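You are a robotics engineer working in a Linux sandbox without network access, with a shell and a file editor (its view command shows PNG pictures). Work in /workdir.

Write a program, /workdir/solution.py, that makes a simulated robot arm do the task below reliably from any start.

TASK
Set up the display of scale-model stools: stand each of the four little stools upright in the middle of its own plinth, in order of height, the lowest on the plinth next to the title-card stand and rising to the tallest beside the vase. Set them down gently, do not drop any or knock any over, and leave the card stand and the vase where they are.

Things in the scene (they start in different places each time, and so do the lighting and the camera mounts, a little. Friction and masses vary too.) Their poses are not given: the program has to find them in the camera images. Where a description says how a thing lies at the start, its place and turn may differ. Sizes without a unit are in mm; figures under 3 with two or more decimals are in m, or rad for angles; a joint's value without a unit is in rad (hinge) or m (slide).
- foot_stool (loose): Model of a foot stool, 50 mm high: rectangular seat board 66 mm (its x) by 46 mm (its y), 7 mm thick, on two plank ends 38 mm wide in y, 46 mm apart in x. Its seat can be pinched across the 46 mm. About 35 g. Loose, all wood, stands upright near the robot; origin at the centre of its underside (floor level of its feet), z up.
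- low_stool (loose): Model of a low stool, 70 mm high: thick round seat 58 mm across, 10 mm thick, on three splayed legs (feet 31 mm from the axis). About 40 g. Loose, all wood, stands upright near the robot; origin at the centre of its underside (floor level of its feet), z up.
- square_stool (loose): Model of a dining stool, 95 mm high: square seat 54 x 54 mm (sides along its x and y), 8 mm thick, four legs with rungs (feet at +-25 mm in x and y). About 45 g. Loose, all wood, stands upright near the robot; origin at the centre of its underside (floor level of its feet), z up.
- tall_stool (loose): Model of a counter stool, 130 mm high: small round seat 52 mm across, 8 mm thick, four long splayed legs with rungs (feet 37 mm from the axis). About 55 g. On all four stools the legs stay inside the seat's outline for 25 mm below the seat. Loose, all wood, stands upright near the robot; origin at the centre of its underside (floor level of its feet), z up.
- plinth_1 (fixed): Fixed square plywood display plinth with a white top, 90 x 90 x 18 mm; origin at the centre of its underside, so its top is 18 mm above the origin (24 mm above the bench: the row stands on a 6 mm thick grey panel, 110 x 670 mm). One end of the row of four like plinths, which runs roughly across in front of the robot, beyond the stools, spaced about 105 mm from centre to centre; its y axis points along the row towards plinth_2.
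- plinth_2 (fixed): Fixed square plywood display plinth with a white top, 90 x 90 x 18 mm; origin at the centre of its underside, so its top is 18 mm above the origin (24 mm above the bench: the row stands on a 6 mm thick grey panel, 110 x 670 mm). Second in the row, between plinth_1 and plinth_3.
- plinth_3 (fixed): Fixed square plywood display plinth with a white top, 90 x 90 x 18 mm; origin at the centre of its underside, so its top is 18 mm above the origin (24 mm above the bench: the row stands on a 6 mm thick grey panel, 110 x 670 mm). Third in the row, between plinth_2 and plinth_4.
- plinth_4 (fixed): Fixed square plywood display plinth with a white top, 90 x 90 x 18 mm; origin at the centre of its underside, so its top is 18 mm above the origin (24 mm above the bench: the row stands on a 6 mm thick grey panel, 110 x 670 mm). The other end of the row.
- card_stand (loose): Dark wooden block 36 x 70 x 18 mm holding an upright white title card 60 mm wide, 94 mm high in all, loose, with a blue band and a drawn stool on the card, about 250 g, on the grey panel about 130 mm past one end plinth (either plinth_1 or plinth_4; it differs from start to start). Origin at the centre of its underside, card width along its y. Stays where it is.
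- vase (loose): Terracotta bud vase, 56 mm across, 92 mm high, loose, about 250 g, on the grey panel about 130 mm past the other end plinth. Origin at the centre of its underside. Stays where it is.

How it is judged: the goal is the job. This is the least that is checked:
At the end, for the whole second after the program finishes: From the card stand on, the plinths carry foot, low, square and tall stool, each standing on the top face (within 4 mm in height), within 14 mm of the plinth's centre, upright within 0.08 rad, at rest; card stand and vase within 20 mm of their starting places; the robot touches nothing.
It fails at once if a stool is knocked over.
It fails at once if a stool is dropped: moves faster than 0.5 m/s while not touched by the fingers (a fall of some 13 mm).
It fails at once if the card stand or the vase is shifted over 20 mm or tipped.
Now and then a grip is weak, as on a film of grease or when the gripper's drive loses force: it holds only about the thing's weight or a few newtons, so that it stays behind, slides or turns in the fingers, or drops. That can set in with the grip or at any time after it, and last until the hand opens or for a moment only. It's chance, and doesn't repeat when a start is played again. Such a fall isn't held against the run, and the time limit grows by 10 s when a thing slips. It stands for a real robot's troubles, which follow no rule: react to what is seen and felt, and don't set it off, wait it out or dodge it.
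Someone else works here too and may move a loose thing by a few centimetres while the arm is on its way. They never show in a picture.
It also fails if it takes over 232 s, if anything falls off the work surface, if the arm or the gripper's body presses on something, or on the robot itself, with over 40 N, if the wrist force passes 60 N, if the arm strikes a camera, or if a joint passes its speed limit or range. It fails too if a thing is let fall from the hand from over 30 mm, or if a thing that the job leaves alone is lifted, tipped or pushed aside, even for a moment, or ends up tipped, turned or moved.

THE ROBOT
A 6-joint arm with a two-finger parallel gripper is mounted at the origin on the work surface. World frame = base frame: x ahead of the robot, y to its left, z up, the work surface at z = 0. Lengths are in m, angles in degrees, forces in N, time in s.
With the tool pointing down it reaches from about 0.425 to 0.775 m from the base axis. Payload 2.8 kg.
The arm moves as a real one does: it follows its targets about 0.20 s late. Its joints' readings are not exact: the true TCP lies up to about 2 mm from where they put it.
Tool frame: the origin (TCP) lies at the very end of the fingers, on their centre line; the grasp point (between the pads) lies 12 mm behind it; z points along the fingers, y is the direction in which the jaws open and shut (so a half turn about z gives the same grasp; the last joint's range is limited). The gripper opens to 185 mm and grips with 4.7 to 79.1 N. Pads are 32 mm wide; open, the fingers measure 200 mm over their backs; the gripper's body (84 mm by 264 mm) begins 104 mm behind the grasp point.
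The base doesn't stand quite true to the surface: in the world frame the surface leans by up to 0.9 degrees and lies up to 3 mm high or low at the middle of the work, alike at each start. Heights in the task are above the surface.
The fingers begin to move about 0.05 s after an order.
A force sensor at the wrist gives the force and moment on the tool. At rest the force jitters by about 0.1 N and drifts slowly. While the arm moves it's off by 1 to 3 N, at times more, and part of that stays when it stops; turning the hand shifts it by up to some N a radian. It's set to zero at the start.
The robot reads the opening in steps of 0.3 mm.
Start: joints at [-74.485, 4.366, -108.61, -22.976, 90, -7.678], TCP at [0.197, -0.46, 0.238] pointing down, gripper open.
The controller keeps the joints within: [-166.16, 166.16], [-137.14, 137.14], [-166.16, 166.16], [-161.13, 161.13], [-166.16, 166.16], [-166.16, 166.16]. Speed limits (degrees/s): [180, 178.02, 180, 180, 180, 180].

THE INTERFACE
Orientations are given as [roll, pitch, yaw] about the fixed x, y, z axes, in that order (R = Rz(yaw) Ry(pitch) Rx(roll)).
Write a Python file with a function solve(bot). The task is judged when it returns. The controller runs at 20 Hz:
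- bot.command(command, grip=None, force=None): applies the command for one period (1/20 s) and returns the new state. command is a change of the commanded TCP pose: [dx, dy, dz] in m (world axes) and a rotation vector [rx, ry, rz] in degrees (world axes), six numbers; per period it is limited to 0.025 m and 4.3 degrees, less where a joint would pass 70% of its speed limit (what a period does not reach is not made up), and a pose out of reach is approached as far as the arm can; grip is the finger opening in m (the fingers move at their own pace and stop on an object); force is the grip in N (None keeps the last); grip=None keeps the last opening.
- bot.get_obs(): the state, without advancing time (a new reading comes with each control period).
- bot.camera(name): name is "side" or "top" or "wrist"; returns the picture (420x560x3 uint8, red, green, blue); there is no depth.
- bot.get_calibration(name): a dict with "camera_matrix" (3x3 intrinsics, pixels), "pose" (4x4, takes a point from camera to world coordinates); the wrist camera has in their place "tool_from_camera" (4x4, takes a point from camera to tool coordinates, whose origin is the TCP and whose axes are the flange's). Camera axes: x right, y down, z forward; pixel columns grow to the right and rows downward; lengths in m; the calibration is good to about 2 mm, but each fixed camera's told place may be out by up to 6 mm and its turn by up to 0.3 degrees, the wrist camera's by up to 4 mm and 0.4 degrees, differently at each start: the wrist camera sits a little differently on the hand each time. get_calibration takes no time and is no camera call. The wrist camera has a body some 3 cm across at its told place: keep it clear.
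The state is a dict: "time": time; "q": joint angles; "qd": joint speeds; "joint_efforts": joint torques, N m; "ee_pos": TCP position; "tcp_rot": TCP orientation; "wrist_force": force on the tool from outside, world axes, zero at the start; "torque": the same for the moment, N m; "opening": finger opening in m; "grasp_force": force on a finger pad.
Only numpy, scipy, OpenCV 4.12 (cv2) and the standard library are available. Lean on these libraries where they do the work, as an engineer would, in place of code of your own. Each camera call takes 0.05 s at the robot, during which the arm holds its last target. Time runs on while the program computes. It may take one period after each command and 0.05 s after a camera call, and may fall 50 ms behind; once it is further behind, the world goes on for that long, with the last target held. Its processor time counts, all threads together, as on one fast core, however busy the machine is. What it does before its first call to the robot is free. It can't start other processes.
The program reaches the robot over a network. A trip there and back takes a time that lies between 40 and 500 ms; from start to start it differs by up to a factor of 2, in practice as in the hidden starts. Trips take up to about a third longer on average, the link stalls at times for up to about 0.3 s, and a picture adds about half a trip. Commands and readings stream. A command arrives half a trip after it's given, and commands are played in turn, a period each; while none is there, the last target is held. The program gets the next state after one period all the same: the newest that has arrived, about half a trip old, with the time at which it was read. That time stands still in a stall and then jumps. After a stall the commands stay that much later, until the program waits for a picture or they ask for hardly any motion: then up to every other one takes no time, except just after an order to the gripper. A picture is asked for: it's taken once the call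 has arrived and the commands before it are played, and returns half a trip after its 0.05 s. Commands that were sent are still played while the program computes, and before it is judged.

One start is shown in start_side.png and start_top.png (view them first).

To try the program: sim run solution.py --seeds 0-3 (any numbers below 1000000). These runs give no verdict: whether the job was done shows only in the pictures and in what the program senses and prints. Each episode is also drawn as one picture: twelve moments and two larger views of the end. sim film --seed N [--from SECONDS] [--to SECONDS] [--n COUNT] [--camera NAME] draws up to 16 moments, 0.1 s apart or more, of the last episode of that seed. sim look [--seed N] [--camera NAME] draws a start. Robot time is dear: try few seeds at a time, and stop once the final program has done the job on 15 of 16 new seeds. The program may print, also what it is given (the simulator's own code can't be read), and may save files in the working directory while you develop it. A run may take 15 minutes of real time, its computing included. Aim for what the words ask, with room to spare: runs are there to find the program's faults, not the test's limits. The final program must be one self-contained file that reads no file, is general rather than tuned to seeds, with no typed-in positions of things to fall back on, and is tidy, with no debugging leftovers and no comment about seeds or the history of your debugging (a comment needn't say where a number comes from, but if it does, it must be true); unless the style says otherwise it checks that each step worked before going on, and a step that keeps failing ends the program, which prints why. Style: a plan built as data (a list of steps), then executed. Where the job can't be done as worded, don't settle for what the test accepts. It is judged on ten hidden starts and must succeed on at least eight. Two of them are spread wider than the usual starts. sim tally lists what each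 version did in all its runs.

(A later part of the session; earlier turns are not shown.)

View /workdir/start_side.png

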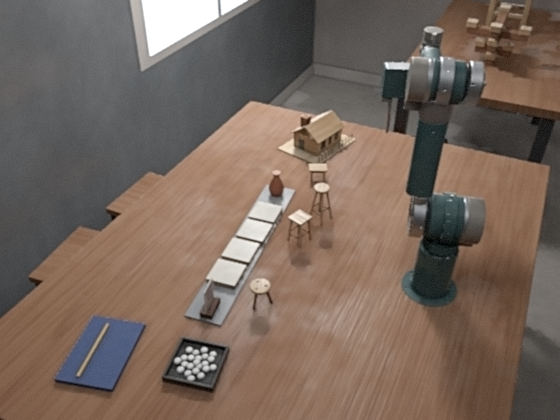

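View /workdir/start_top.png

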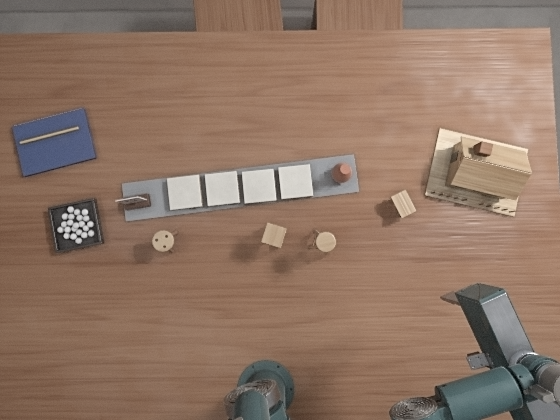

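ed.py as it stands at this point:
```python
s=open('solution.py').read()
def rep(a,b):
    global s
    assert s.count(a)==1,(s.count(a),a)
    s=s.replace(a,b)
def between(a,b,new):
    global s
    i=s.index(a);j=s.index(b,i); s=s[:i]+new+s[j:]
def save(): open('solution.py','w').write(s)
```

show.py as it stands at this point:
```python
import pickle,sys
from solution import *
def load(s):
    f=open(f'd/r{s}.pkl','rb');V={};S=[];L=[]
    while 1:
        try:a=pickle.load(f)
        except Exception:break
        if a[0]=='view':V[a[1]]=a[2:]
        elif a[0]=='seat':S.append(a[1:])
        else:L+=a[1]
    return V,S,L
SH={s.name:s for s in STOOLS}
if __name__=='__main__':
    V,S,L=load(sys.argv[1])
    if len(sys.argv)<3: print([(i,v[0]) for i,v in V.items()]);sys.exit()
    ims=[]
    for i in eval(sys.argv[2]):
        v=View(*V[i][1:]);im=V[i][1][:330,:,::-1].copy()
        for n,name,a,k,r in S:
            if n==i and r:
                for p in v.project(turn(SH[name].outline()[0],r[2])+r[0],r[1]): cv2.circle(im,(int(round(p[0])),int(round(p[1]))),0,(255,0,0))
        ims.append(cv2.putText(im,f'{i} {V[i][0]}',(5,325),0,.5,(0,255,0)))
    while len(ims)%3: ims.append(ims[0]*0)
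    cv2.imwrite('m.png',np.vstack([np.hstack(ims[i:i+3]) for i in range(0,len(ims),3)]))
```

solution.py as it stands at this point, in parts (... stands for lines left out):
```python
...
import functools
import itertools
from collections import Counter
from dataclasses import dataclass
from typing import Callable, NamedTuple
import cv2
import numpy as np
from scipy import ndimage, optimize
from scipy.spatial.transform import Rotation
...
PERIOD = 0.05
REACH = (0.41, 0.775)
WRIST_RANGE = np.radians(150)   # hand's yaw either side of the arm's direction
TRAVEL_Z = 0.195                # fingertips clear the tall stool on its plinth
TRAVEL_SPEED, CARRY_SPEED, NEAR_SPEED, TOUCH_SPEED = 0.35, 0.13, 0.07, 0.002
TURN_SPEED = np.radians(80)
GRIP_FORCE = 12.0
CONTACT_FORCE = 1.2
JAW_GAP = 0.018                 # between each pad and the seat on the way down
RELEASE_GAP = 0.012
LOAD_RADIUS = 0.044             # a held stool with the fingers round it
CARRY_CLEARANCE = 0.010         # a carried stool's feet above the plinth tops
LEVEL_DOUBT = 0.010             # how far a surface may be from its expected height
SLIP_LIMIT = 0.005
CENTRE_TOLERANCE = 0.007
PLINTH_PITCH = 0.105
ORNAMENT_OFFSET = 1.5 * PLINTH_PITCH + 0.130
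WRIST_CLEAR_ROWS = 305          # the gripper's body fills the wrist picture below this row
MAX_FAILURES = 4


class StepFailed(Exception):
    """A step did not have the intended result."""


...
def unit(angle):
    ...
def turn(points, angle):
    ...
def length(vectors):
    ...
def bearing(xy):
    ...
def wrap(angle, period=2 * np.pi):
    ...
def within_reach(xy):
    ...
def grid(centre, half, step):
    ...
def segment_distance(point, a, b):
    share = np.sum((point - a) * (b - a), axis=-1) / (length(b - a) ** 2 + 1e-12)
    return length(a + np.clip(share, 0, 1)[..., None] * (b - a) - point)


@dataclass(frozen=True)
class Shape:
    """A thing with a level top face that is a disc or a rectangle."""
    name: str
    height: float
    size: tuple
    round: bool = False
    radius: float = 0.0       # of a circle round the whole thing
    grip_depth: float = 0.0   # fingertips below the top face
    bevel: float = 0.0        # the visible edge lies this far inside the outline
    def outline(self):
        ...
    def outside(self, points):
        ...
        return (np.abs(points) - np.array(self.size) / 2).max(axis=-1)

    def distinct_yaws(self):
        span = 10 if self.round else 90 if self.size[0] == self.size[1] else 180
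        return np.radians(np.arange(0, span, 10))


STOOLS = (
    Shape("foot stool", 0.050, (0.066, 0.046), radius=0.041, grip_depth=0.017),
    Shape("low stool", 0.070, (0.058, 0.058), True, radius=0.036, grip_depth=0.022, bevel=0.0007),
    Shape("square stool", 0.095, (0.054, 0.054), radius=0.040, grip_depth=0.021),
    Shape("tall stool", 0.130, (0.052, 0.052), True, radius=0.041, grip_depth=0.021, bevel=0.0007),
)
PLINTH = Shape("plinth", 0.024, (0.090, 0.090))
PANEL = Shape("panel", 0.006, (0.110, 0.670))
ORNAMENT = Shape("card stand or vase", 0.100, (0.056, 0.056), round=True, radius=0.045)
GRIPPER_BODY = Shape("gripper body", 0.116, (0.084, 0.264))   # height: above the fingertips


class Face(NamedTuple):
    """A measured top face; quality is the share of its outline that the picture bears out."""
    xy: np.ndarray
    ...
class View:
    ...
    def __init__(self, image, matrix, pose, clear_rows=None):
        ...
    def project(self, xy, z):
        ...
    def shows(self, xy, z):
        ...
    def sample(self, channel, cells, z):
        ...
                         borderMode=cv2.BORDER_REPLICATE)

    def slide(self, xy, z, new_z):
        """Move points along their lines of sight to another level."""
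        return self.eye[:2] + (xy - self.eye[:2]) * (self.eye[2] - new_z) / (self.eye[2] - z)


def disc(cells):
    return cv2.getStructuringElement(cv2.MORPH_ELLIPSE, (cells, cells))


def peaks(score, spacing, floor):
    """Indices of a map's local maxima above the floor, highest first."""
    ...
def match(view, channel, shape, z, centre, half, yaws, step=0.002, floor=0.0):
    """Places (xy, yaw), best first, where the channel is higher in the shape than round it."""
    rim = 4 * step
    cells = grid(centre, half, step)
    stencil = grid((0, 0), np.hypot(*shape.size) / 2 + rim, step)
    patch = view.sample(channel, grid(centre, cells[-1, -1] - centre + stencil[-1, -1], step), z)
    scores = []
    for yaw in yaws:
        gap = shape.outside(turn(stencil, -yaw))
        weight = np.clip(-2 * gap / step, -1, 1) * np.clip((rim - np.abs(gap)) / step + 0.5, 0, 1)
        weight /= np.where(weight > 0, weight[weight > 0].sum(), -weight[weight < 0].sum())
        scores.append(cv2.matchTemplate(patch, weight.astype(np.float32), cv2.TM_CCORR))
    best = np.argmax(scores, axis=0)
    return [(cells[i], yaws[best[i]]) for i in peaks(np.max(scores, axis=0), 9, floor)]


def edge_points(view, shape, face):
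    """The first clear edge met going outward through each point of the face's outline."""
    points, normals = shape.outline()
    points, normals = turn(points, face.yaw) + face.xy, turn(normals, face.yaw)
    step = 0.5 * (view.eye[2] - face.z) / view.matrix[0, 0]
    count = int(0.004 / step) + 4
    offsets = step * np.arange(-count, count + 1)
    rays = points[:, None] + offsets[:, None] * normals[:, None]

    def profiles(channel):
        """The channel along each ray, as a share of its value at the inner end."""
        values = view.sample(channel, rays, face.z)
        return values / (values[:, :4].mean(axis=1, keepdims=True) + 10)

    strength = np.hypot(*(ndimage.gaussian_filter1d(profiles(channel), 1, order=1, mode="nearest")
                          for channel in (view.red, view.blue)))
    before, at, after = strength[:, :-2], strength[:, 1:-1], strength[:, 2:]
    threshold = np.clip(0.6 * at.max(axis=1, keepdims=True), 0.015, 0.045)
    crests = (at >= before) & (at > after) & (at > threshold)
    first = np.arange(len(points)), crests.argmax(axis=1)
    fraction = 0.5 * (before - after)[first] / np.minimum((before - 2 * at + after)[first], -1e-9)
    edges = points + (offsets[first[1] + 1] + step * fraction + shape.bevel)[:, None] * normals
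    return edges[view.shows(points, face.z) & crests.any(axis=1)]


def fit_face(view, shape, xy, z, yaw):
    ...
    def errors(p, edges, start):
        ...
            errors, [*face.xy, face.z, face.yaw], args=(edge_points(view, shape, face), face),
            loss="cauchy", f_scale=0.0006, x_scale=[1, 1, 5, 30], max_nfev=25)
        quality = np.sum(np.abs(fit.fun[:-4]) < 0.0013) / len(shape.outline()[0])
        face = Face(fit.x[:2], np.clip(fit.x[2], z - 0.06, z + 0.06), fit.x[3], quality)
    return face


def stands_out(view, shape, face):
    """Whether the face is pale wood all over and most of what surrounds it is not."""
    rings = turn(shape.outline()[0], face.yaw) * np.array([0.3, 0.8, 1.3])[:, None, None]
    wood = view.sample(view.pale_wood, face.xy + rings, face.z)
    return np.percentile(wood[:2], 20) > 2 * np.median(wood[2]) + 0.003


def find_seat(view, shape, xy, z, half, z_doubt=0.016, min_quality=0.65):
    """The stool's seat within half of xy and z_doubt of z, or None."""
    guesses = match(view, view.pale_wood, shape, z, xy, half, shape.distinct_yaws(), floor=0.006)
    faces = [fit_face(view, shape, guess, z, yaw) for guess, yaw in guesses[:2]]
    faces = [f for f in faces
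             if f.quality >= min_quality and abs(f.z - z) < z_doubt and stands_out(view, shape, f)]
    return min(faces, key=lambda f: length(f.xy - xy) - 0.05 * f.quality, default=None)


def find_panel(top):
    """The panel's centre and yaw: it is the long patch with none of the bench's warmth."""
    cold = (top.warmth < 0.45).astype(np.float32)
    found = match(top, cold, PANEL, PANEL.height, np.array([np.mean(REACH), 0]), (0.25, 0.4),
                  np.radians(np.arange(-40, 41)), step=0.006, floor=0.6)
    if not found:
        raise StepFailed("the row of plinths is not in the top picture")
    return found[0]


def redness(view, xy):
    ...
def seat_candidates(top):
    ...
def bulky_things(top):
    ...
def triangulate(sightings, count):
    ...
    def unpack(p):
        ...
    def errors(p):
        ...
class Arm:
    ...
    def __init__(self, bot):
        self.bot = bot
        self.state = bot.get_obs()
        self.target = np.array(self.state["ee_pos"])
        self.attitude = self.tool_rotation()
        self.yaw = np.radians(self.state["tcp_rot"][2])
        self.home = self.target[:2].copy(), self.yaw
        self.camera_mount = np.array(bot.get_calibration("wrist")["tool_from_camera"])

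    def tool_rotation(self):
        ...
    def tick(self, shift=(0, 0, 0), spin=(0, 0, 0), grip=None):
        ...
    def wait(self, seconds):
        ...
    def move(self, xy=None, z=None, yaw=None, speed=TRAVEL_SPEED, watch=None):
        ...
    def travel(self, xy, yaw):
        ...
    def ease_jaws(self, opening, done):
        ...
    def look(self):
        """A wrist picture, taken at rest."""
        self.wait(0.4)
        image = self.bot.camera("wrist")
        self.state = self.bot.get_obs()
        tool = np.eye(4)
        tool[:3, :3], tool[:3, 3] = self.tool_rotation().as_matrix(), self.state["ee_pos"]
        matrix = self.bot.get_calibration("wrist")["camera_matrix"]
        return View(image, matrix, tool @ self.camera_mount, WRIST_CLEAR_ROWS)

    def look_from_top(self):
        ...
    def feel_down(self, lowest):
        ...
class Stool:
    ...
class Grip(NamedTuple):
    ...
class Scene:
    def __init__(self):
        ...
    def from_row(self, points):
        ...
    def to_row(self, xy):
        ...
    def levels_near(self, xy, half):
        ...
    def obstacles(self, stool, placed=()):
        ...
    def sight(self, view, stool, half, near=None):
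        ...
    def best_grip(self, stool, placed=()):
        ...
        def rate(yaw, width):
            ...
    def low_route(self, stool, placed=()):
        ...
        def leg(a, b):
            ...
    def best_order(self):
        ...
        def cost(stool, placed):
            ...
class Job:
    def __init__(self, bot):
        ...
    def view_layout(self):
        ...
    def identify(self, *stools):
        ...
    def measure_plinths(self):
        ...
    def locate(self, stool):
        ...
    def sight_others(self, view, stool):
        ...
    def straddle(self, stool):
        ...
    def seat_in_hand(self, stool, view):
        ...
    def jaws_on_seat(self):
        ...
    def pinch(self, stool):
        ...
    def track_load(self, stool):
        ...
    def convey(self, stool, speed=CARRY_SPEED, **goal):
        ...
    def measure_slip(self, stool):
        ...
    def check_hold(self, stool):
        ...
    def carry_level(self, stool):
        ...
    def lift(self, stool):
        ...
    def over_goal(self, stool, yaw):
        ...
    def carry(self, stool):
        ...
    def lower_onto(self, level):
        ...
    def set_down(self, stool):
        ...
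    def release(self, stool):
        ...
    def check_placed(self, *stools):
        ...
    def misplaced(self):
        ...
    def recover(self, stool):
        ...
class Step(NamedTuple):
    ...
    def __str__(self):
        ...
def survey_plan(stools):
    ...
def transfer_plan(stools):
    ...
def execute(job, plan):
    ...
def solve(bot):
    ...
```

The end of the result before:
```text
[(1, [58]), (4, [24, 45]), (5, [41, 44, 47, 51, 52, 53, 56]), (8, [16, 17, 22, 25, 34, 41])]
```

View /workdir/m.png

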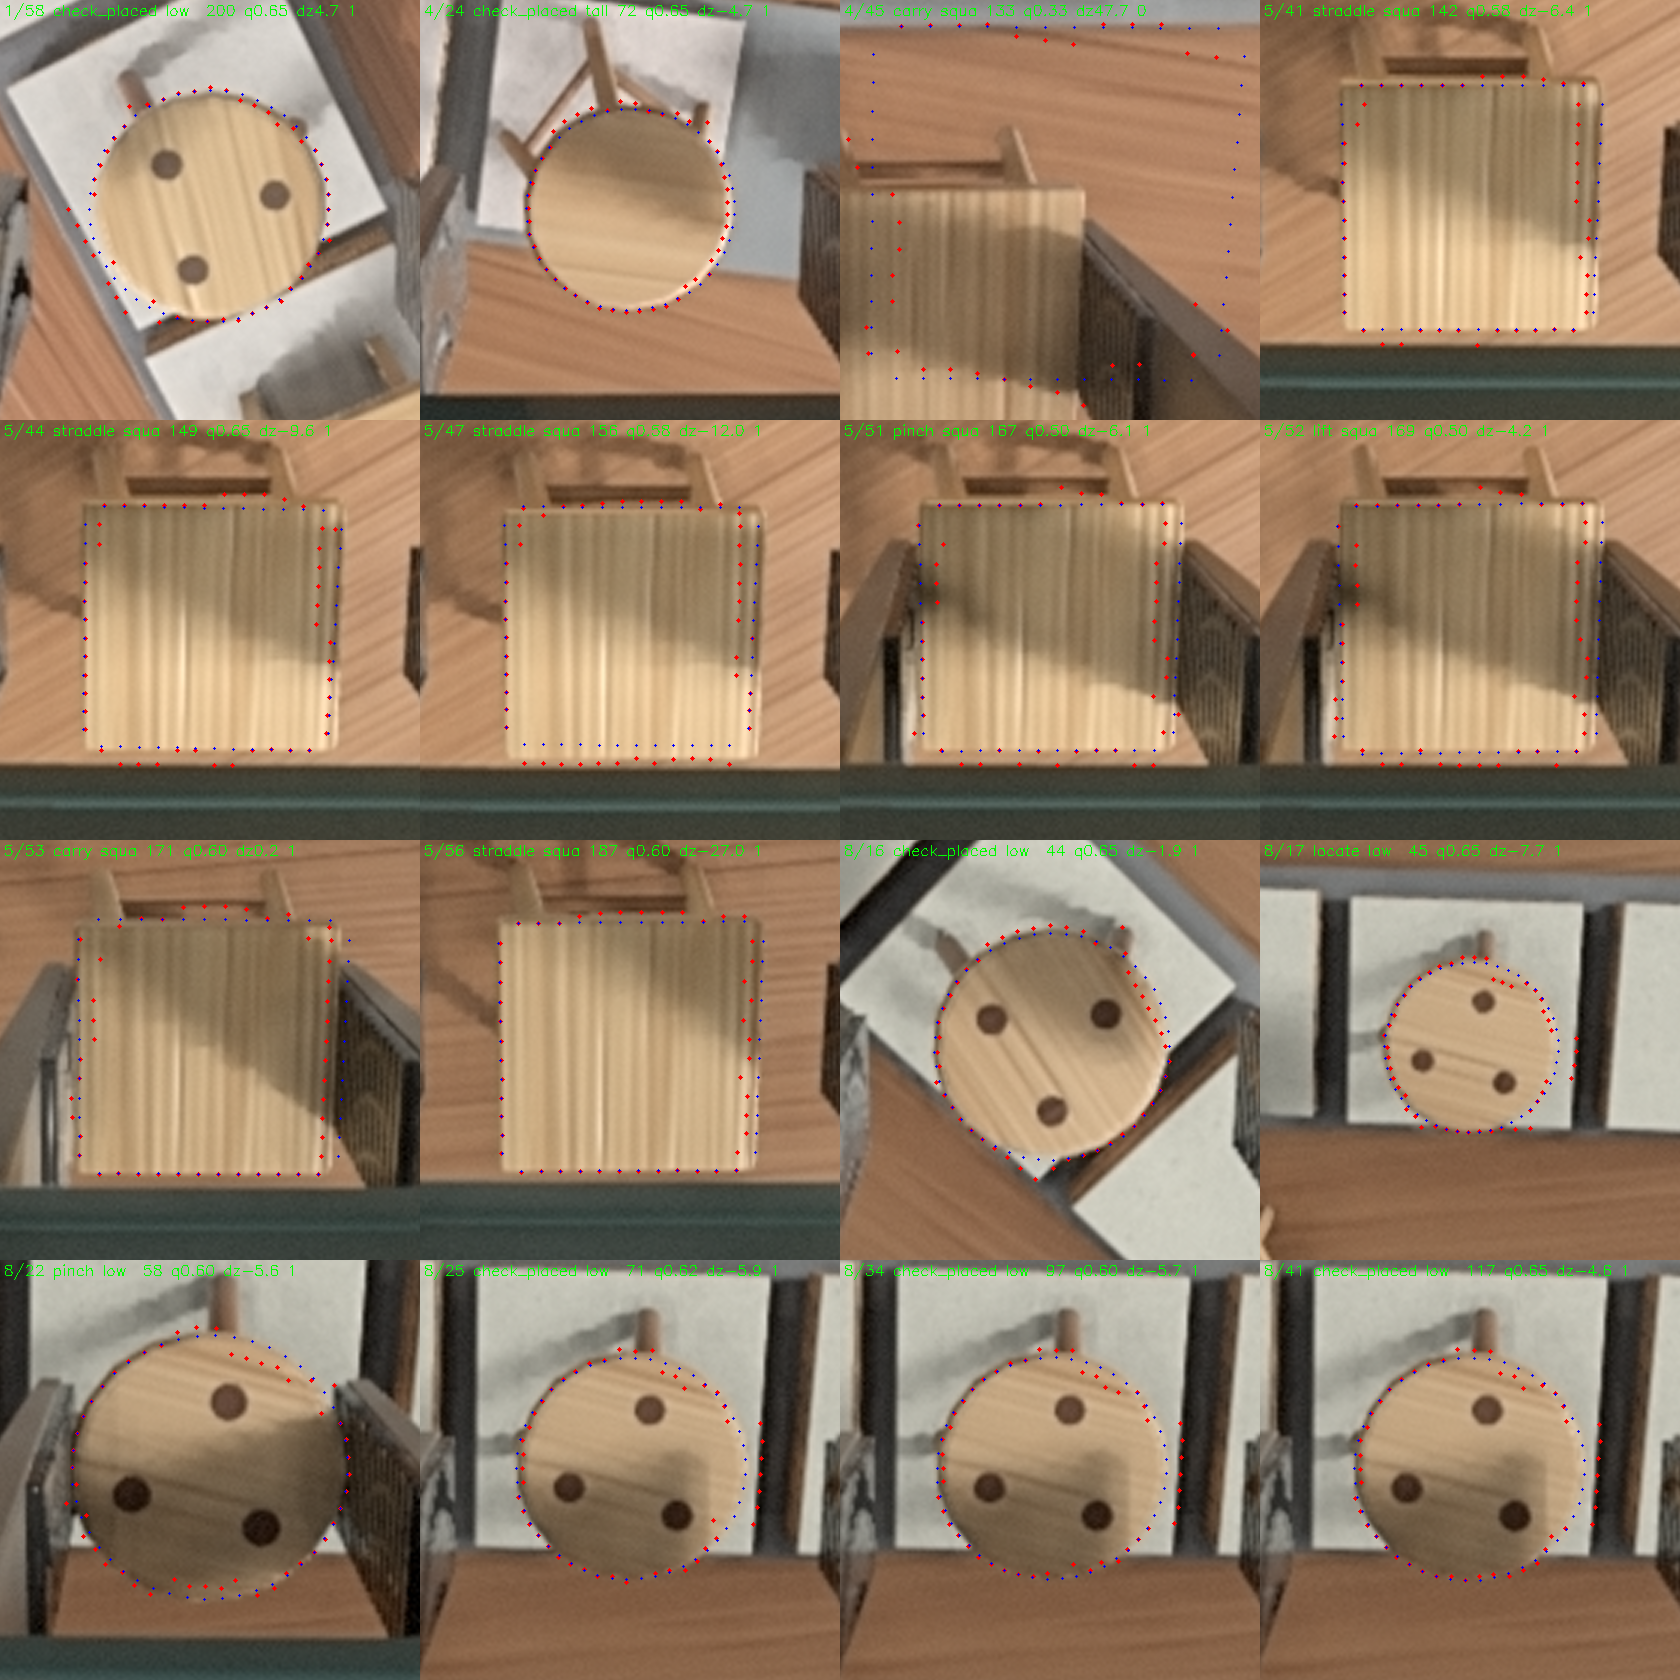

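```bash
cd /workdir; python3 - <<'E'
from ed import *
between("def edge_points","def stands_out",'''def edge_profiles(view, shape, face):
    """Evidence of an edge along short rays across the face's outline.

    Returns the rays' middles and directions, offsets along them, and the evidence at each.
    """
    points, normals = shape.outline()
    points, normals = turn(points, face.yaw) + face.xy, turn(normals, face.yaw)
    step = 0.5 * (view.eye[2] - face.z) / view.matrix[0, 0]
    offsets = step * np.arange(-int(0.009 / step), int(0.009 / step) + 1)
    rays = points[:, None] + offsets[:, None] * normals[:, None]

    def slope(values, sigma):
        return ndimage.gaussian_filter1d(values, sigma, order=1, mode="nearest")

    def colour_step(cells):
        values = [view.sample(channel, cells, face.z) for channel in (view.red, view.blue)]
        return np.hypot(*(slope(v, 1) / (v[:, :8].mean(axis=1, keepdims=True) + 10) for v in values))

    if shape is PLINTH:
        blue = view.sample(view.blue, rays, face.z)
        evidence = np.tanh(-slope(blue, 1) / (blue[:, :1] + 10) / 0.1)
    else:
        # Where the seat's side faces the camera, the wood ends at that side's lower edge.
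        side = np.sum((view.slide(points, face.z - shape.thickness, face.z) - points) * normals, axis=1)
        silhouette = rays + (np.maximum(side, 0)[:, None] * normals)[:, None]
        wood = view.sample(view.pale_wood, silhouette, face.z)
        wood = np.minimum(wood / (np.median(wood[:, :8]) + 1e-4), 1)
        brink = colour_step(rays - shape.bevel * normals[:, None])
        evidence = (0.25 * np.tanh(brink / 0.08) + 0.25 * np.tanh(colour_step(silhouette) / 0.08)
                    + 0.5 * np.tanh(-slope(wood, 1.5) / 0.12))
    return points, normals, offsets, evidence * view.shows(rays + 0.001 * normals[:, None], face.z)


def outline_edges(view, shape, face):
    """Edge points along the best supported small shift, turn and scaling of the face's outline."""
    points, normals, offsets, evidence = edge_profiles(view, shape, face)
    step, spokes = offsets[1] - offsets[0], points - face.xy
    shifts = np.linspace(-0.003, 0.003, 9)
    spins = [0] if shape.round else np.linspace(-0.1, 0.1, 7)
    changes = np.stack(np.meshgrid(shifts, shifts, np.linspace(-0.1, 0.1, 11), spins), -1)
    effects = np.c_[normals, np.sum(spokes * normals, 1), np.sum(turn(spokes, np.pi / 2) * normals, 1)]
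    outlines = changes.reshape(-1, 4) @ effects.T
    rows = np.arange(len(points))
    columns = np.clip(np.round((outlines - offsets[0]) / step), 0, len(offsets) - 1).astype(int)
    outline = outlines[evidence[rows, columns].sum(axis=1).argmax()]
    near = np.maximum(evidence, 0) * np.exp(-0.5 * ((offsets - outline[:, None]) / 0.0012) ** 2)
    crests = near ** 4 @ offsets / (np.sum(near ** 4, axis=1) + 1e-12)
    return (points + crests[:, None] * normals)[near.max(axis=1) > 0.3]


def fit_face(view, shape, xy, z, yaw):
    """Fit the shape's outline to edges near a guess. Its height follows from its apparent size."""
    def errors(p, edges, start):
        gaps = shape.outside(turn(view.slide(edges, start.z, p[2]) - p[:2], -p[3]))
        return np.r_[gaps, (p - guess) * [1e-2, 1e-2, 1e-2, 1e-4]]

    guess, face = np.r_[xy, z, yaw], Face(xy, z, yaw, 0.0)
    for _ in range(2):
        edges = outline_edges(view, shape, face)
        p = optimize.least_squares(errors, [*face.xy, face.z, face.yaw], args=(edges, face),
                                   x_scale=[1, 1, 5, 30], max_nfev=15).x
        face = Face(p[:2], np.clip(p[2], z - 0.06, z + 0.06), p[3], len(edges) / len(shape.outline()[0]))
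    return face


''')
rep("    bevel: float = 0.0 ","    thickness: float = 0.0    # of the seat\n    bevel: float = 0.0 ")
between("STOOLS = (","PLINTH = Shape",'''STOOLS = (
    Shape("foot stool", 0.050, (0.066, 0.046), radius=0.041, grip_depth=0.017, thickness=0.007),
    Shape("low stool", 0.070, (0.058, 0.058), radius=0.036, grip_depth=0.022, thickness=0.010,
          round=True, bevel=0.0007),
    Shape("square stool", 0.095, (0.054, 0.054), radius=0.040, grip_depth=0.021, thickness=0.008),
    Shape("tall stool", 0.130, (0.052, 0.052), radius=0.041, grip_depth=0.021, thickness=0.008,
          round=True, bevel=0.0007),
)
''')
save()
E
cat > ev.py <<'E'
from show import *
import time,collections
np.set_printoptions(precision=1,suppress=True,linewidth=250)
for sd in sys.argv[1:]:
    V,S,L=load(sd); R=collections.defaultdict(list); worst=[];T=[]
    for i,v in V.items():
        c=[x for x in S if x[0]==i and (x[1][:4] in v[0] and 'identify' not in v[0] or x[4] and v[0][:5] in('ident','mispl'))]
        if not c: continue
        vw=View(*v[1:])
        for name in {x[1] for x in c}:
            cc=[x for x in c if x[1]==name]; n,name,a,k,r=cc[-1]
            t=time.time();q=find_seat(vw,SH[name],*a,**k);T.append(time.time()-t)
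            R[name].append(f"{i}{v[0][:2]}:"+(f"{(q.z-a[1])*1e3:.1f}"+(f"/{q.quality:.2f}" if q.quality<.85 else '') if q else 'NONE'))
            if v[0][:5] in('ident','locat') and q:
                for o in STOOLS:
                    if o.name!=name:
                        w=find_seat(vw,o,a[0],o.height+a[1]-SH[name].height,.07,min_quality=.5)
                        if w and length(vw.project(w.xy,w.z)-vw.project(q.xy,q.z))<30: worst.append((i,name[:4],o.name[:4],round(w.quality,2)))
    print('seed',sd,'wrong',worst,'t %.3f'%np.mean(T))
    for n,r in R.items(): print('  ',n[:4],*r)
E
python3 ev.py 1 4 5 8
python3 - <<'E'
from show import *
o=[]
for sd,i in((4,45),(4,38),(5,22)):
    V,S,L=load(sd);v=View(*V[i][1:]);print(V[i][0])
    G=lambda a:cv2.cvtColor(np.clip(a,0,255).astype(np.uint8),cv2.COLOR_GRAY2BGR)
    o.append(np.hstack([V[i][1][:305,:,::-1],G(v.pale_wood*3000),G(v.warmth*150)]))
cv2.imwrite('m.png',np.vstack(o))
E
```

View /workdir/m.png

```text
seed 1 wrong [(1, 'foot', 'tall', 0.5), (2, 'squa', 'tall', 0.58), (3, 'low ', 'squa', 0.62), (4, 'tall', 'foot', 0.65), (4, 'tall', 'squa', 0.69), (17, 'squa', 'tall', 0.6), (34, 'tall', 'foot', 0.54), (34, 'tall', 'squa', 0.65), (44, 'tall', 'foot', 0.69), (44, 'tall', 'squa', 0.73), (52, 'low ', 'foot', 0.6), (59, 'low ', 'foot', 0.62), (68, 'low ', 'foot', 0.67), (68, 'low ', 'squa', 0.73)] t 0.011
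   foot 1id:6.7 26lo:5.9 27st:0.3 28st:0.2 29pi:-0.1 30li:-0.4 31ca:-0.7 32se:-0.4 33ch:-1.4 43mi:-2.1 66mi:-6.6
   squa 2id:4.3 17lo:0.4 18st:-1.3 19st:-0.7 20pi:-1.0 21li:-2.2 22ca:-1.9 23se:-1.7 24se:7.3 25ch:-1.8 42mi:0.3 67mi:5.2
   low  3id:0.8 9lo:0.4 10st:-0.9 11st:-0.4 12pi:-0.6 13li:-0.8 14ca:-0.9 15se:-1.3 16ch:-4.1 52lo:-6.9 53st:-5.8 54st:-6.9 55pi:-8.1 56li:-8.2 57se:-8.1 58ch:-5.6 59lo:-6.4 60st:-7.9 61st:-6.9 62pi:-7.8 63li:-7.8 64se:-7.7 65ch:-5.3 68lo:-6.9 69st:-7.5 70st:-6.8 71pi:-7.7 72li:-7.8 73se:-7.8 74ch:-5.3
   tall 4id:0.7 34lo:1.0 35st:-0.1 36st:0.8 37pi:2.6 38li:0.8 39ca:0.8 40se:-0.1 41ch:-3.1 44lo:-0.9 45st:-4.7 46st:-4.2 47pi:-4.3 48li:-3.5 49se:-3.7 50se:4.9 51ch:-4.2 67mi:-4.1
seed 4 wrong [(2, 'tall', 'squa', 0.65), (4, 'squa', 'tall', 0.67), (17, 'tall', 'foot', 0.67), (17, 'tall', 'squa', 0.67), (25, 'tall', 'foot', 0.69), (25, 'tall', 'squa', 0.71), (40, 'squa', 'tall', 0.6), (46, 'squa', 'tall', 0.69)] t 0.014
   foot 1id:0.3 32lo:5.1 33st:-0.5 34st:-8.1 35pi:-12.0 36li:-12.2/0.83 37ca:-8.1 38se:-12.0/0.83 39ch:-0.1 55mi:0.4
   tall 2id:-5.2 17lo:-1.5 18st:-4.2 19st:-3.0 20pi:-3.9 21li:-4.9 22ca:-3.9 23se:-6.9 24ch:-9.3 25lo:-9.6 26st:-8.7 27st:-7.7 28pi:-8.9 29li:-8.7 30se:-8.7 31ch:-9.2 54mi:-10.3
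   low  3id:-5.1 9lo:-0.7 10st:-3.5 11st:-0.5 12pi:-0.5 13li:-2.5 14ca:-0.7 15se:-3.7 16ch:-6.1 55mi:-6.3
   squa 4id:-0.9 40lo:0.0 41st:-0.1 42st:0.4 43pi:0.8 44li:11.3 45ca:7.1 46lo:-1.3 47st:-4.1 48st:-3.2 49pi:-3.4 50li:-0.4 51ca:-3.4 52se:-3.5 53ch:-1.3 54mi:-5.2
seed 5 wrong [(1, 'squa', 'tall', 0.69), (3, 'tall', 'foot', 0.54), (3, 'tall', 'squa', 0.71), (8, 'tall', 'squa', 0.65), (16, 'foot', 'tall', 0.54), (24, 'foot', 'squa', 0.94), (24, 'foot', 'tall', 0.52), (39, 'squa', 'tall', 0.65), (42, 'squa', 'tall', 0.62), (45, 'squa', 'tall', 0.67), (48, 'squa', 'tall', 0.67), (54, 'squa', 'tall', 0.62)] t 0.016
   squa 1id:-0.8 39lo:-1.8 40st:-5.6 41st:-3.9 42lo:-1.8 43st:-5.4 44st:-4.5 45lo:-1.6 46st:-5.0 47st:-4.5 48lo:-1.5 49st:-5.5 50st:-4.4 51pi:-3.4 52li:-3.6 53ca:-5.1 54lo:-0.3 55st:-4.8 56st:NONE
   low  2id:-0.8 31lo:-1.6 32st:-5.0 33st:-3.1 34pi:-3.2 35li:-3.1 36ca:-3.3 37se:-2.9 38ch:-5.2
   foot 3id:5.7 16lo:5.7 17st:0.0 18st:-1.6 19pi:-3.1 20li:-3.8 21ca:-4.3 22se:0.6 23se:1.3 24lo:-1.0 25st:-4.4 26st:-4.7 27pi:0.2 28li:-0.1 29se:-0.4 30ch:-1.6
   tall 3id:-0.8 8lo:-3.9 9st:-3.6 10st:-2.8 11pi:-1.6 12li:-6.4 13ca:-4.6 14se:-1.9 15ch:-3.3
seed 8 wrong [(1, 'tall', 'squa', 0.67), (3, 'foot', 'tall', 0.52), (4, 'squa', 'foot', 0.75), (4, 'squa', 'tall', 0.67), (17, 'low ', 'squa', 0.65), (19, 'low ', 'squa', 0.65), (35, 'low ', 'foot', 0.52), (35, 'low ', 'squa', 0.65)] t 0.012
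   tall 1id:0.3
   low  2id:1.3 9lo:-0.4 10st:-4.2 11st:-2.8 12pi:-1.5 13li:-3.3 14ca:-3.5 15se:-3.7 16ch:-3.2 17lo:-0.8 19id:-0.5 20st:-5.4 21st:-4.8 22pi:-4.6 23li:-4.8 24se:-4.7 25ch:-4.5 26lo:-0.4 28id:-0.5 29st:-5.7 30st:-4.8 31pi:-4.6 32li:-4.8 33se:-4.8 34ch:-4.7 35lo:-0.6 36st:-5.8 37st:-4.8 38pi:-4.8 39li:-4.7 40se:-4.7 41ch:-4.5
   foot 3id:11.6
   squa 4id:6.1
carry squa 133
set_down foot 111
set_down foot 68
```

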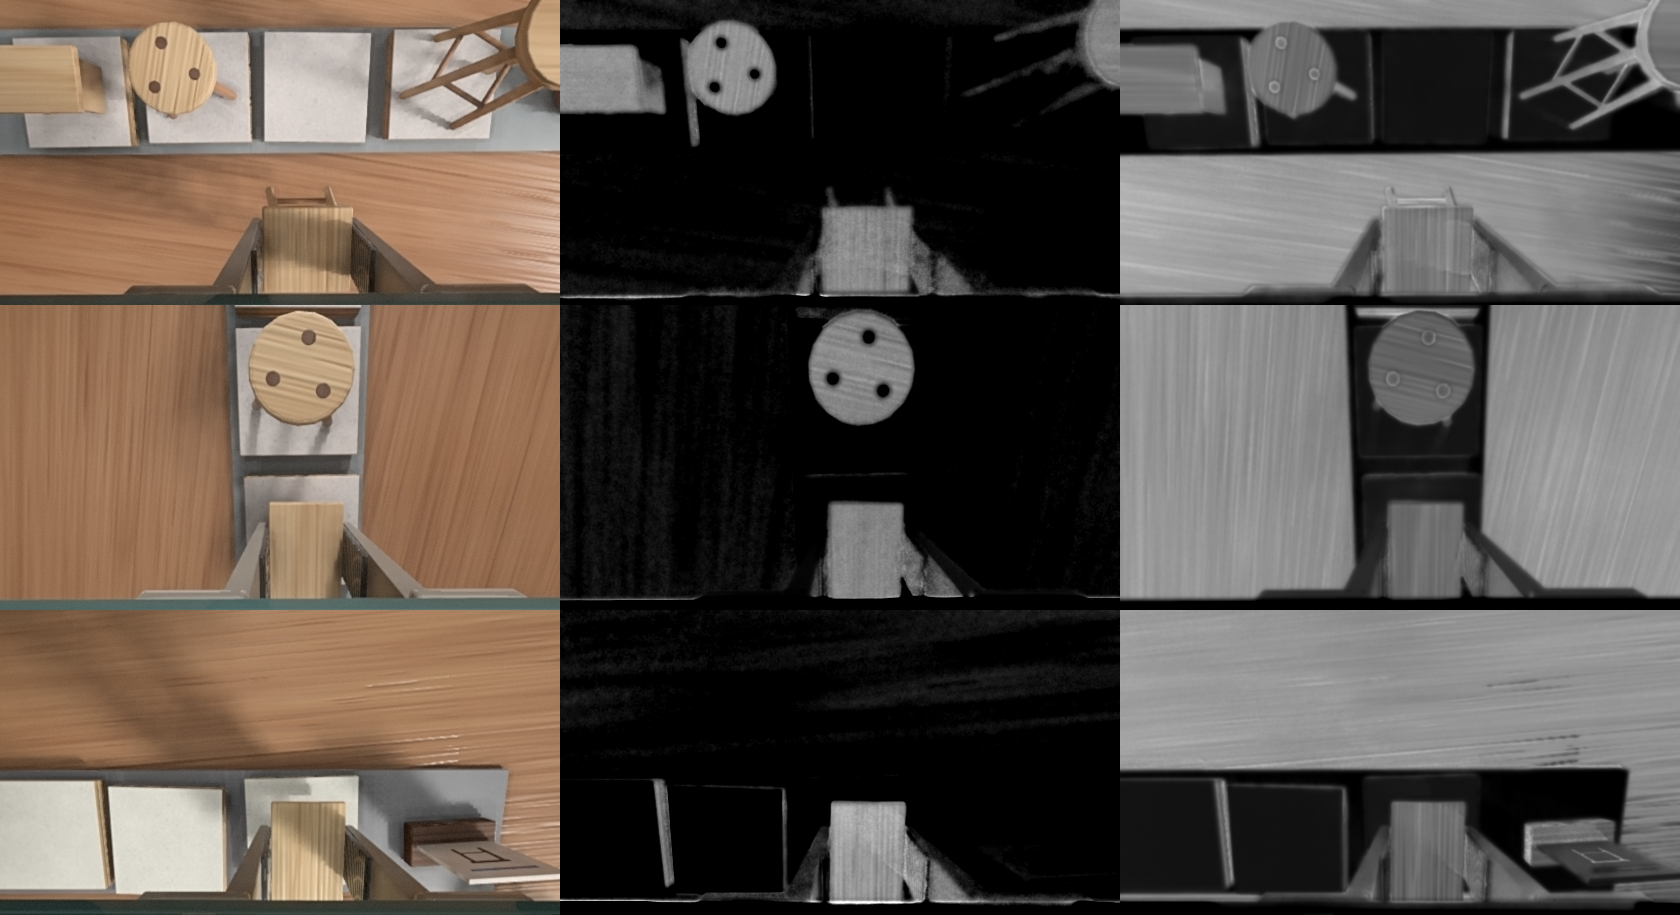

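```bash
cd /workdir; cat > fl.py <<'E'
from show import *
np.set_printoptions(precision=1,suppress=True,linewidth=250)
V,S,L=load(sys.argv[1]);A=np.array([l[1:] for l in L if l[0].startswith(sys.argv[2])])[::int(sys.argv[3])]
print(sys.argv[1:]);print('t',A[[0,-1],0]);print('z',A[:,6]*1e3);print('fz',A[:,9]);print('op',A[::3,10]*1e3);print('g',A[::3,11])
E
python3 fl.py 1 "set_down squa" 4;python3 fl.py 1 "set_down tall 161" 4;python3 fl.py 5 "set_down foot 68" 4; python3 fl.py 5 "set_down tall" 3
python3 - <<'E'
from ed import *
rep("WRIST_CLEAR_ROWS = 305          # the gripper's body fills the wrist picture below this row\n","")
rep("def disc(cells):",'''def rows_above_gripper(image):
    """How many rows of a wrist picture are clear of the dark gripper body at its bottom."""
    half = len(image) // 2
    red = np.median(image[half:, :, 0], axis=1)
    return half + int(np.argmax(red[:-3] - red[3:])) - 1


def disc(cells):''')
rep("self.camera_mount, WRIST_CLEAR_ROWS)","self.camera_mount, self.clear_rows)")
rep("        tool = np.eye(4)\n","        self.clear_rows = self.clear_rows or rows_above_gripper(image)\n        tool = np.eye(4)\n")
rep('["tool_from_camera"])\n','["tool_from_camera"])\n        self.clear_rows = None\n')
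rep("scores.append(cv2.matchTemplate(patch,","scores.append(cv2.matchTemplate(patch,")
rep("    patch = view.sample(channel, grid(centre, cells[-1, -1] - centre + stencil[-1, -1], step), z)\n","    area = grid(centre, cells[-1, -1] - centre + stencil[-1, -1], step)\n    patch = view.sample(channel, area, z) * view.shows(area, z)\n")
rep("evidence * view.shows(rays + 0.001 * normals[:, None], face.z)","evidence * view.shows(rays, face.z)")
between("        face = Face(p[:2], np.clip","def stands_out",'''        face = Face(p[:2], np.clip(p[2], z - 0.06, z + 0.06), p[3], 0.0)
    visible = view.shows(face.xy + 1.05 * turn(shape.outline()[0], face.yaw), face.z)
    return face._replace(quality=min(len(edges) / max(visible.sum(), 0.7 * len(visible)), 1.0))


''')
rep("    return np.percentile(wood[:2], 20) > 2 * np.median(wood[2]) + 0.003","    return np.percentile(wood[:2], 20) > 2 * np.percentile(wood[2], 35) + 0.003")
rep("wood = view.sample(view.pale_wood, face.xy + rings, face.z)","wood = view.sample(view.pale_wood, face.xy + rings, face.z) * view.shows(face.xy + rings, face.z)")
rep("and most of what surrounds","and much of what surrounds")
rep("min_quality=0.65","min_quality=0.82")
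rep("def find_panel",'''def grain(view, shape, tcp, yaw, shifts):
    """The fine pattern on a held seat, for each supposed shift (ahead, down) of it in the hand."""
    level = np.log(view.red + 10)
    detail = np.tanh((level - cv2.GaussianBlur(level, (0, 0), 2)) / 0.03)
    cells = grid((0, 0), np.array(shape.size) / 2 + 0.001, 0.001)
    cells = tcp[:2] + turn(cells[shape.outside(cells) < 0.0015], yaw)[None]
    patterns = np.vstack([view.sample(detail, cells + ahead * unit(yaw), tcp[2] + shape.grip_depth - down)
                          for ahead, down in shifts])
    patterns -= patterns.mean(axis=1, keepdims=True)
    return patterns / (length(patterns)[:, None] + 1e-9)


def find_panel''')
save()
E
sed -i "s/        elif a\[0\]=='seat'/        elif a[0]=='seat'/; s/^    return V,S,L/    rows=rows_above_gripper(V[1][1]); V={i:v[:4]+(v[4] and rows,) for i,v in V.items()}\n    return V,S,L/" show.py
python3 ev.py 1 4 5 8
cat > g.py <<'E'
from show import *
import time
sh=grid((0,.005),(.012,.02),.001)[::2].reshape(-1,2)
for sd in sys.argv[1:]:
    V,S,L=load(sd);print('\nseed',sd,V[1][4],end='')
    for i,v in V.items():
        w=v[0].split()
        if w[0] not in('pinch','lift','carry','set_down'):continue
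        shape=[s for s in STOOLS if s.name.startswith(w[1])][0]
        a=[x for x in S if x[0]==i and x[1]==shape.name][0][2]; tcp=np.r_[a[0],a[1]-shape.grip_depth]
        vw=View(*v[1:]);yaw=bearing(vw.rotation[:2,0])+np.pi/2
        if w[0]=='pinch': ref=grain(vw,shape,tcp,yaw,[(0,0)])[0];print('\n ',w[1],end=' ');continue
        t=time.time();c=grain(vw,shape,tcp,yaw,sh)@ref;print(i,w[0][:2],(sh[c.argmax()]*1e3).round().astype(int),'%.2f'%c.max(),'(%.2f)'%c[length(sh-sh[c.argmax()])>.005].max(),end='; ')
print(time.time()-t)
E
python3 g.py 1 4 5 8
```

```text
['1', 'set_down squa', '4']
t [66.3 80.5]
z [109.9 109.9 110.1 110.1 110.1 110.1 110.1 109.9 109.5 109.1 108.9 109.2 109.1 107.9 107.3 106.8 106.3 106.  105.7 105.1 104.8 104.5 104.  103.5 103.1 102.8 102.3 102.  101.6 101.3 100.8 100.6 100.   99.6  99.3  99.1  98.5  97.9  97.9  97.8  97.4
  97.4  98.   98.   98.   98.   98.2  98.5  98.9  99.2  99.4  99.2  98.1  97.2  96.3  95.5  95.   94.6  94.2  93.9  93.4  93.   92.7  92.2  91.9  91.4  91.1  90.7]
fz [-0.2 -0.2 -0.1 -0.2 -0.1 -0.2 -0.3 -0.3 -0.2 -0.2 -0.2 -0.1 -0.1 -0.4 -0.3 -0.2 -0.1 -0.2 -0.1 -0.4 -0.1 -0.2 -0.2 -0.2 -0.1 -0.1 -0.2 -0.1 -0.1  0.  -0.  -0.1 -0.2 -0.1  0.7  1.3  1.5  1.3  1.3  1.2  1.3 -0.3  0.1 -0.1 -0.2 -0.2 -0.1 -0.3 -0.3
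 -0.  -0.1  0.  -0.2  1.4  1.2  1.2  1.4  1.4  1.5  1.5  1.3  1.4  1.6  1.6  1.5  1.5  1.5  1.3]
op [54.  54.  54.  54.  54.  54.  54.  54.  54.  54.  54.  54.  54.  54.  54.  54.  54.  54.  54.  54.  54.  53.7 53.7]
g [12. 12. 12. 12. 12. 12. 12. 12. 12. 12. 12. 12. 12. 12. 12. 12. 12. 12. 12. 12. 12. 12. 12.]
['1', 'set_down tall 161', '4']
t [161.4 175.6]
z [145.1 145.1 145.6 145.6 145.6 145.  145.  144.8 144.9 144.8 144.8 144.7 144.2 142.8 142.3 141.7 141.4 141.  140.7 140.1 139.8 139.4 138.9 138.6 138.3 137.7 137.3 136.9 136.6 136.1 135.8 135.3 134.9 134.7 134.2 134.  133.5 133.  132.9 132.9 132.9
 132.7 132.7 132.6 132.6 132.7 132.7 132.9 133.  133.1 132.6 131.9 131.4 130.7 130.2 129.9 129.4 129.1 128.7 128.1 127.7 127.  126.7 126.6 126.4 125.9 125.5 125.1]
fz [-0.4 -0.2 -0.3 -0.4 -0.4 -0.4 -0.5 -0.4 -0.5 -0.4 -0.3 -0.3 -0.  -0.4 -0.4 -0.3 -0.4 -0.2 -0.3 -0.2 -0.3 -0.4 -0.2 -0.3 -0.4 -0.2 -0.4 -0.3 -0.4 -0.4 -0.4 -0.  -0.2 -0.   0.5  1.6  1.5  1.4  1.4  1.2  1.3  1.4  1.5  1.5  1.4  1.3  1.  -0.2 -0.2
 -0.2  1.5  1.3  1.5  1.2  1.4  1.3  1.6  1.5  1.4  1.3  1.5  0.1 -0.   0.4  1.   1.3  1.4  1.4]
op [50.9 50.9 50.9 50.9 50.9 50.9 50.9 50.9 50.9 50.9 50.9 50.9 50.9 50.9 50.9 50.9 50.9 50.9 50.9 50.5 50.2 50.2 50.2]
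g [12.  12.  12.  12.  12.  12.  12.  12.  12.  12.  12.  12.  12.  12.  12.  12.  12.  12.  12.  12.  12.  12.1 12. ]
['5', 'set_down foot 68', '4']
t [67.9 81.6]
z [68.4 68.5 68.6 68.6 68.7 68.7 68.6 68.6 68.3 67.9 67.2 67.3 67.2 67.  66.8 65.6 65.2 64.7 64.4 63.8 63.5 63.1 62.6 62.3 61.8 61.5 61.1 60.6 60.3 59.9 59.6 59.1 58.8 58.3 58.1 57.6 57.  56.7 56.2 55.8 55.5 55.3 54.8 54.4 53.8 53.4 53.  52.6 52.2
 51.8 51.6 51.2 51.2 51.2 50.8 51.4 51.7 51.6 51.7 51.7 52.3 51.2 50.3 50.2 49.1]
fz [-0.3  0.1 -0.3 -0.3 -0.3 -0.4 -0.3 -0.2 -0.1 -0.2 -0.5 -0.3 -0.4 -0.4 -0.1 -0.4 -0.3 -0.3 -0.1 -0.3 -0.3 -0.3 -0.3 -0.4 -0.2 -0.3 -0.2 -0.2 -0.3 -0.2 -0.5 -0.3 -0.5 -0.5 -0.3 -0.4 -0.3 -0.5 -0.2 -0.2  0.4  0.6  0.6  0.7  0.6  0.6  0.9  0.8  0.8
  0.6  0.8  0.3  0.3  0.3  0.5 -0.3 -0.1 -0.1 -0.1 -0.1 -0.4 -0.2  0.7  0.7  0.8]
op [45.9 45.9 45.9 45.9 45.9 45.9 45.9 45.9 45.9 45.9 45.9 45.9 45.9 45.9 45.9 45.9 45.9 45.9 45.9 45.9 45.9 45.9]
g [7.8 7.8 7.8 7.8 7.8 7.8 7.8 7.8 7.8 7.8 7.8 7.8 7.8 7.8 7.8 7.8 7.8 7.8 7.8 7.8 7.8 7.8]
['5', 'set_down tall', '3']
t [37.1 46.4]
z [144.5 144.4 144.4 144.7 144.6 144.6 144.6 144.6 144.6 144.6 144.5 144.2 144.  143.7 144.  144.1 143.3 142.6 142.1 141.9 141.6 141.4 141.  140.8 140.2 139.9 139.7 139.4 139.1 138.8 138.5 138.2 138.  137.6 137.4 137.1 136.7 136.4 136.1 135.7 135.4
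 135.  134.8 134.5 134.3 134.  133.6 133.3 133.1 132.9 132.4 132.3 132.3 132.2 132.2 132.1 132.1]
fz [-0.9 -0.  -0.  -0.5 -0.5 -0.5 -0.5 -0.6 -0.5 -0.6 -0.4 -0.4 -0.4 -0.4 -0.5 -0.4 -0.3 -0.6 -0.3 -0.3 -0.  -0.3 -0.2 -0.3 -0.5 -0.3 -0.3 -0.3 -0.2 -0.3 -0.6 -0.3 -0.3 -0.4 -0.5 -0.4 -0.5 -0.3 -0.4 -0.5 -0.4 -0.2 -0.4 -0.4 -0.3 -0.3 -0.4 -0.5 -0.3
 -0.4 -0.2  0.8  2.1  3.1  4.9  6.9  6.8]
op [51.2 51.2 51.2 51.2 51.2 51.2 51.2 51.2 51.2 51.2 51.2 51.2 51.2 51.2 51.2 51.2 51.2 51.2 51.2]
g [12. 12. 12. 12. 12. 12. 12. 12. 12. 12. 12. 12. 12. 12. 12. 12. 12. 12. 12.]
seed 1 wrong [(1, 'foot', 'tall', np.float64(0.5)), (2, 'squa', 'tall', np.float64(0.58)), (3, 'low ', 'squa', np.float64(0.62)), (4, 'tall', 'foot', np.float64(0.65)), (4, 'tall', 'squa', np.float64(0.69)), (17, 'squa', 'tall', np.float64(0.6)), (34, 'tall', 'foot', np.float64(0.54)), (34, 'tall', 'squa', np.float64(0.65)), (44, 'tall', 'foot', np.float64(0.69)), (44, 'tall', 'squa', np.float64(0.73)), (52, 'low ', 'foot', np.float64(0.6)), (59, 'low ', 'foot', np.float64(0.62)), (68, 'low ', 'foot', np.float64(0.67)), (68, 'low ', 'squa', np.float64(0.73))] t 0.012
   foot 1id:6.7 26lo:5.9 27st:0.3 28st:0.2 29pi:-0.1 30li:-0.4 31ca:-0.7 32se:-0.4 33ch:-1.4 43mi:-2.1 66mi:-6.6
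   squa 2id:4.3 17lo:0.4 18st:-1.3 19st:-0.7 20pi:-1.0 21li:-2.2 22ca:-1.9 23se:-1.7 24se:7.3 25ch:-1.8 42mi:0.3 67mi:5.2
   low  3id:0.8 9lo:0.4 10st:-0.9 11st:-0.4 12pi:-0.6 13li:-0.8 14ca:-0.9 15se:-1.3 16ch:-4.1 52lo:-6.9 53st:-5.8 54st:-6.9 55pi:-8.1 56li:-8.2 57se:-8.1 58ch:-5.6 59lo:-6.4 60st:-7.9 61st:-6.9 62pi:-7.8 63li:-7.8 64se:-7.7 65ch:-5.3 68lo:-6.9 69st:-7.5 70st:-6.8 71pi:-7.7 72li:-7.8 73se:-7.8 74ch:-5.3
   tall 4id:0.7 34lo:1.0 35st:-0.1 36st:0.8 37pi:2.6 38li:0.8 39ca:0.8 40se:-0.1 41ch:-3.1 44lo:-0.9 45st:-4.7 46st:-4.2 47pi:-4.3 48li:-3.5 49se:-3.7 50se:4.9 51ch:-4.2 67mi:-4.1
seed 4 wrong [(2, 'tall', 'squa', np.float64(0.69)), (4, 'squa', 'tall', np.float64(0.67)), (17, 'tall', 'foot', np.float64(0.67)), (17, 'tall', 'squa', np.float64(0.67)), (25, 'tall', 'foot', np.float64(0.69)), (25, 'tall', 'squa', np.float64(0.71)), (40, 'squa', 'tall', np.float64(0.6)), (46, 'squa', 'tall', np.float64(0.69))] t 0.015
   foot 1id:0.3 32lo:5.1 33st:-0.5 34st:2.1 35pi:2.6 36li:2.2 37ca:-1.1 38se:0.6/0.82 39ch:-0.1 55mi:0.4
   tall 2id:-5.2 17lo:-1.5 18st:-4.2 19st:-3.0 20pi:-4.1 21li:-6.6 22ca:-4.2 23se:-7.2 24ch:-9.3 25lo:-9.6 26st:-8.7 27st:-7.7 28pi:-8.9 29li:-8.7 30se:-8.7 31ch:-9.2 54mi:-10.4
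   low  3id:-5.1 9lo:-0.7 10st:-3.5 11st:-1.1 12pi:-1.2 13li:-1.4 14ca:-1.2 15se:-3.7 16ch:-6.1 55mi:-6.3
   squa 4id:-0.9 40lo:0.0 41st:-0.1 42st:0.5 43pi:1.5 44li:2.9 45ca:3.5 46lo:-1.3 47st:-4.1 48st:-3.0 49pi:-5.5/0.80 50li:-5.7/0.78 51ca:-5.5/0.80 52se:-5.6 53ch:-1.3 54mi:-5.2
seed 5 wrong [(1, 'squa', 'tall', np.float64(0.69)), (3, 'tall', 'foot', np.float64(0.54)), (3, 'tall', 'squa', np.float64(0.71)), (8, 'tall', 'squa', np.float64(0.65)), (16, 'foot', 'tall', np.float64(0.54)), (24, 'foot', 'squa', np.float64(0.94)), (24, 'foot', 'tall', np.float64(0.52)), (39, 'squa', 'tall', np.float64(0.65)), (42, 'squa', 'tall', np.float64(0.62)), (45, 'squa', 'tall', np.float64(0.67)), (48, 'squa', 'tall', np.float64(0.67)), (54, 'squa', 'tall', np.float64(0.62))] t 0.016
   squa 1id:-0.8 39lo:-1.8 40st:-5.6 41st:-4.3 42lo:-1.8 43st:-5.4 44st:-4.0 45lo:-1.6 46st:-5.0 47st:-4.4 48lo:-1.5 49st:-5.5 50st:-4.1 51pi:-7.8 52li:-4.3 53ca:-7.5 54lo:-0.3 55st:-4.8 56st:NONE
   low  2id:-0.8 31lo:-1.6 32st:-5.0 33st:-3.8 34pi:-3.3 35li:-3.3 36ca:-3.5 37se:-3.3 38ch:-5.3
   tall 3id:-0.8 8lo:-3.9 9st:-3.6 10st:-2.8 11pi:-1.6 12li:-6.4 13ca:-4.6 14se:-1.9 15ch:-3.3
   foot 3id:5.7 16lo:5.7 17st:0.0 18st:-0.7 19pi:0.5 20li:2.0 21ca:1.2 22se:1.2 23se:8.8 24lo:-1.0 25st:-4.4 26st:-4.3 27pi:-2.8 28li:-2.5 29se:-0.8 30ch:-1.6
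seed 8 wrong [(1, 'tall', 'squa', np.float64(0.67)), (3, 'foot', 'tall', np.float64(0.52)), (4, 'squa', 'foot', np.float64(0.75)), (4, 'squa', 'tall', np.float64(0.67)), (17, 'low ', 'squa', np.float64(0.65)), (19, 'low ', 'squa', np.float64(0.65)), (35, 'low ', 'foot', np.float64(0.52)), (35, 'low ', 'squa', np.float64(0.65))] t 0.013
   tall 1id:0.3
   low  2id:1.3 9lo:-0.4 10st:-4.2 11st:-2.8 12pi:-1.5 13li:-3.3 14ca:-3.5 15se:-3.7 16ch:-3.2 17lo:-0.8 19id:-0.5 20st:-5.4 21st:-4.8 22pi:-4.6 23li:-4.8 24se:-4.7 25ch:-4.5 26lo:-0.4 28id:-0.5 29st:-5.7 30st:-4.8 31pi:-4.6 32li:-4.8 33se:-4.8 34ch:-4.7 35lo:-0.6 36st:-5.8 37st:-4.8 38pi:-4.8 39li:-4.7 40se:-4.7 41ch:-4.5
   foot 3id:11.7
   squa 4id:6.1

seed 1 307
  low 13 li [0 0] 0.97 (0.72); 14 ca [0 0] 0.98 (0.71); 15 se [0 0] 0.94 (0.72); 
  squa 21 li [0 0] 0.96 (0.67); 22 ca [0 0] 0.79 (0.54); 23 se [0 0] 0.80 (0.53); 24 se [ 2 -9] 0.72 (0.49); 
  foot 30 li [0 0] 0.93 (0.73); 31 ca [ 2 -4] 0.25 (0.17); 32 se [ 4 -7] 0.23 (0.21); 
  tall 38 li [0 0] 0.98 (0.79); 39 ca [0 0] 0.92 (0.77); 40 se [0 0] 0.89 (0.74); 
  tall 48 li [ 0 -1] 0.87 (0.65); 49 se [ 0 -1] 0.86 (0.65); 50 se [  2 -12] 0.76 (0.74); 
  low 56 li [0 0] 0.93 (0.67); 57 se [0 0] 0.92 (0.66); 
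  low 63 li [0 0] 0.94 (0.68); 64 se [0 0] 0.94 (0.68); 
  low 72 li [0 0] 0.94 (0.68); 73 se [0 0] 0.94 (0.69); 
seed 4 291
  low 13 li [0 0] 0.98 (0.70); 14 ca [0 0] 0.94 (0.67); 15 se [0 0] 0.86 (0.66); 
  tall 21 li [0 0] 0.95 (0.71); 22 ca [0 0] 0.93 (0.69); 23 se [0 0] 0.80 (0.59); 
  tall 29 li [0 0] 0.95 (0.75); 30 se [0 0] 0.95 (0.76); 
  foot 36 li [0 0] 0.95 (0.67); 37 ca [0 2] 0.62 (0.49); 38 se [0 2] 0.61 (0.48); 
  squa 44 li [0 0] 0.98 (0.67); 45 ca [0 0] 0.89 (0.68); 
  squa 50 li [0 0] 0.98 (0.65); 51 ca [0 0] 0.97 (0.64); 52 se [0 0] 0.92 (0.62); 
seed 5 287
  tall 12 li [0 0] 0.97 (0.77); 13 ca [0 0] 0.96 (0.76); 14 se [0 0] 0.90 (0.74); 
  foot 20 li [0 0] 0.85 (0.72); 21 ca [0 0] 0.80 (0.76); 22 se [-2  0] 0.76 (0.73); 23 se [ 0 -7] 0.75 (0.71); 
  foot 28 li [0 0] 0.96 (0.73); 29 se [0 0] 0.96 (0.73); 
  low 35 li [0 0] 0.96 (0.73); 36 ca [0 0] 0.92 (0.72); 37 se [0 0] 0.89 (0.72); 
  squa 52 li [0 0] 0.98 (0.58); 53 ca [0 0] 0.83 (0.62); 
seed 8 304
  low 13 li [0 0] 0.97 (0.69); 14 ca [0 0] 0.94 (0.68); 15 se [0 0] 0.82 (0.62); 
  low 23 li [0 0] 0.94 (0.67); 24 se [0 0] 0.94 (0.67); 
  low 32 li [0 0] 0.94 (0.67); 33 se [0 0] 0.94 (0.67); 
  low 39 li [0 0] 0.94 (0.67); 40 se [0 0] 0.94 (0.67); 0.05395770072937012
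```

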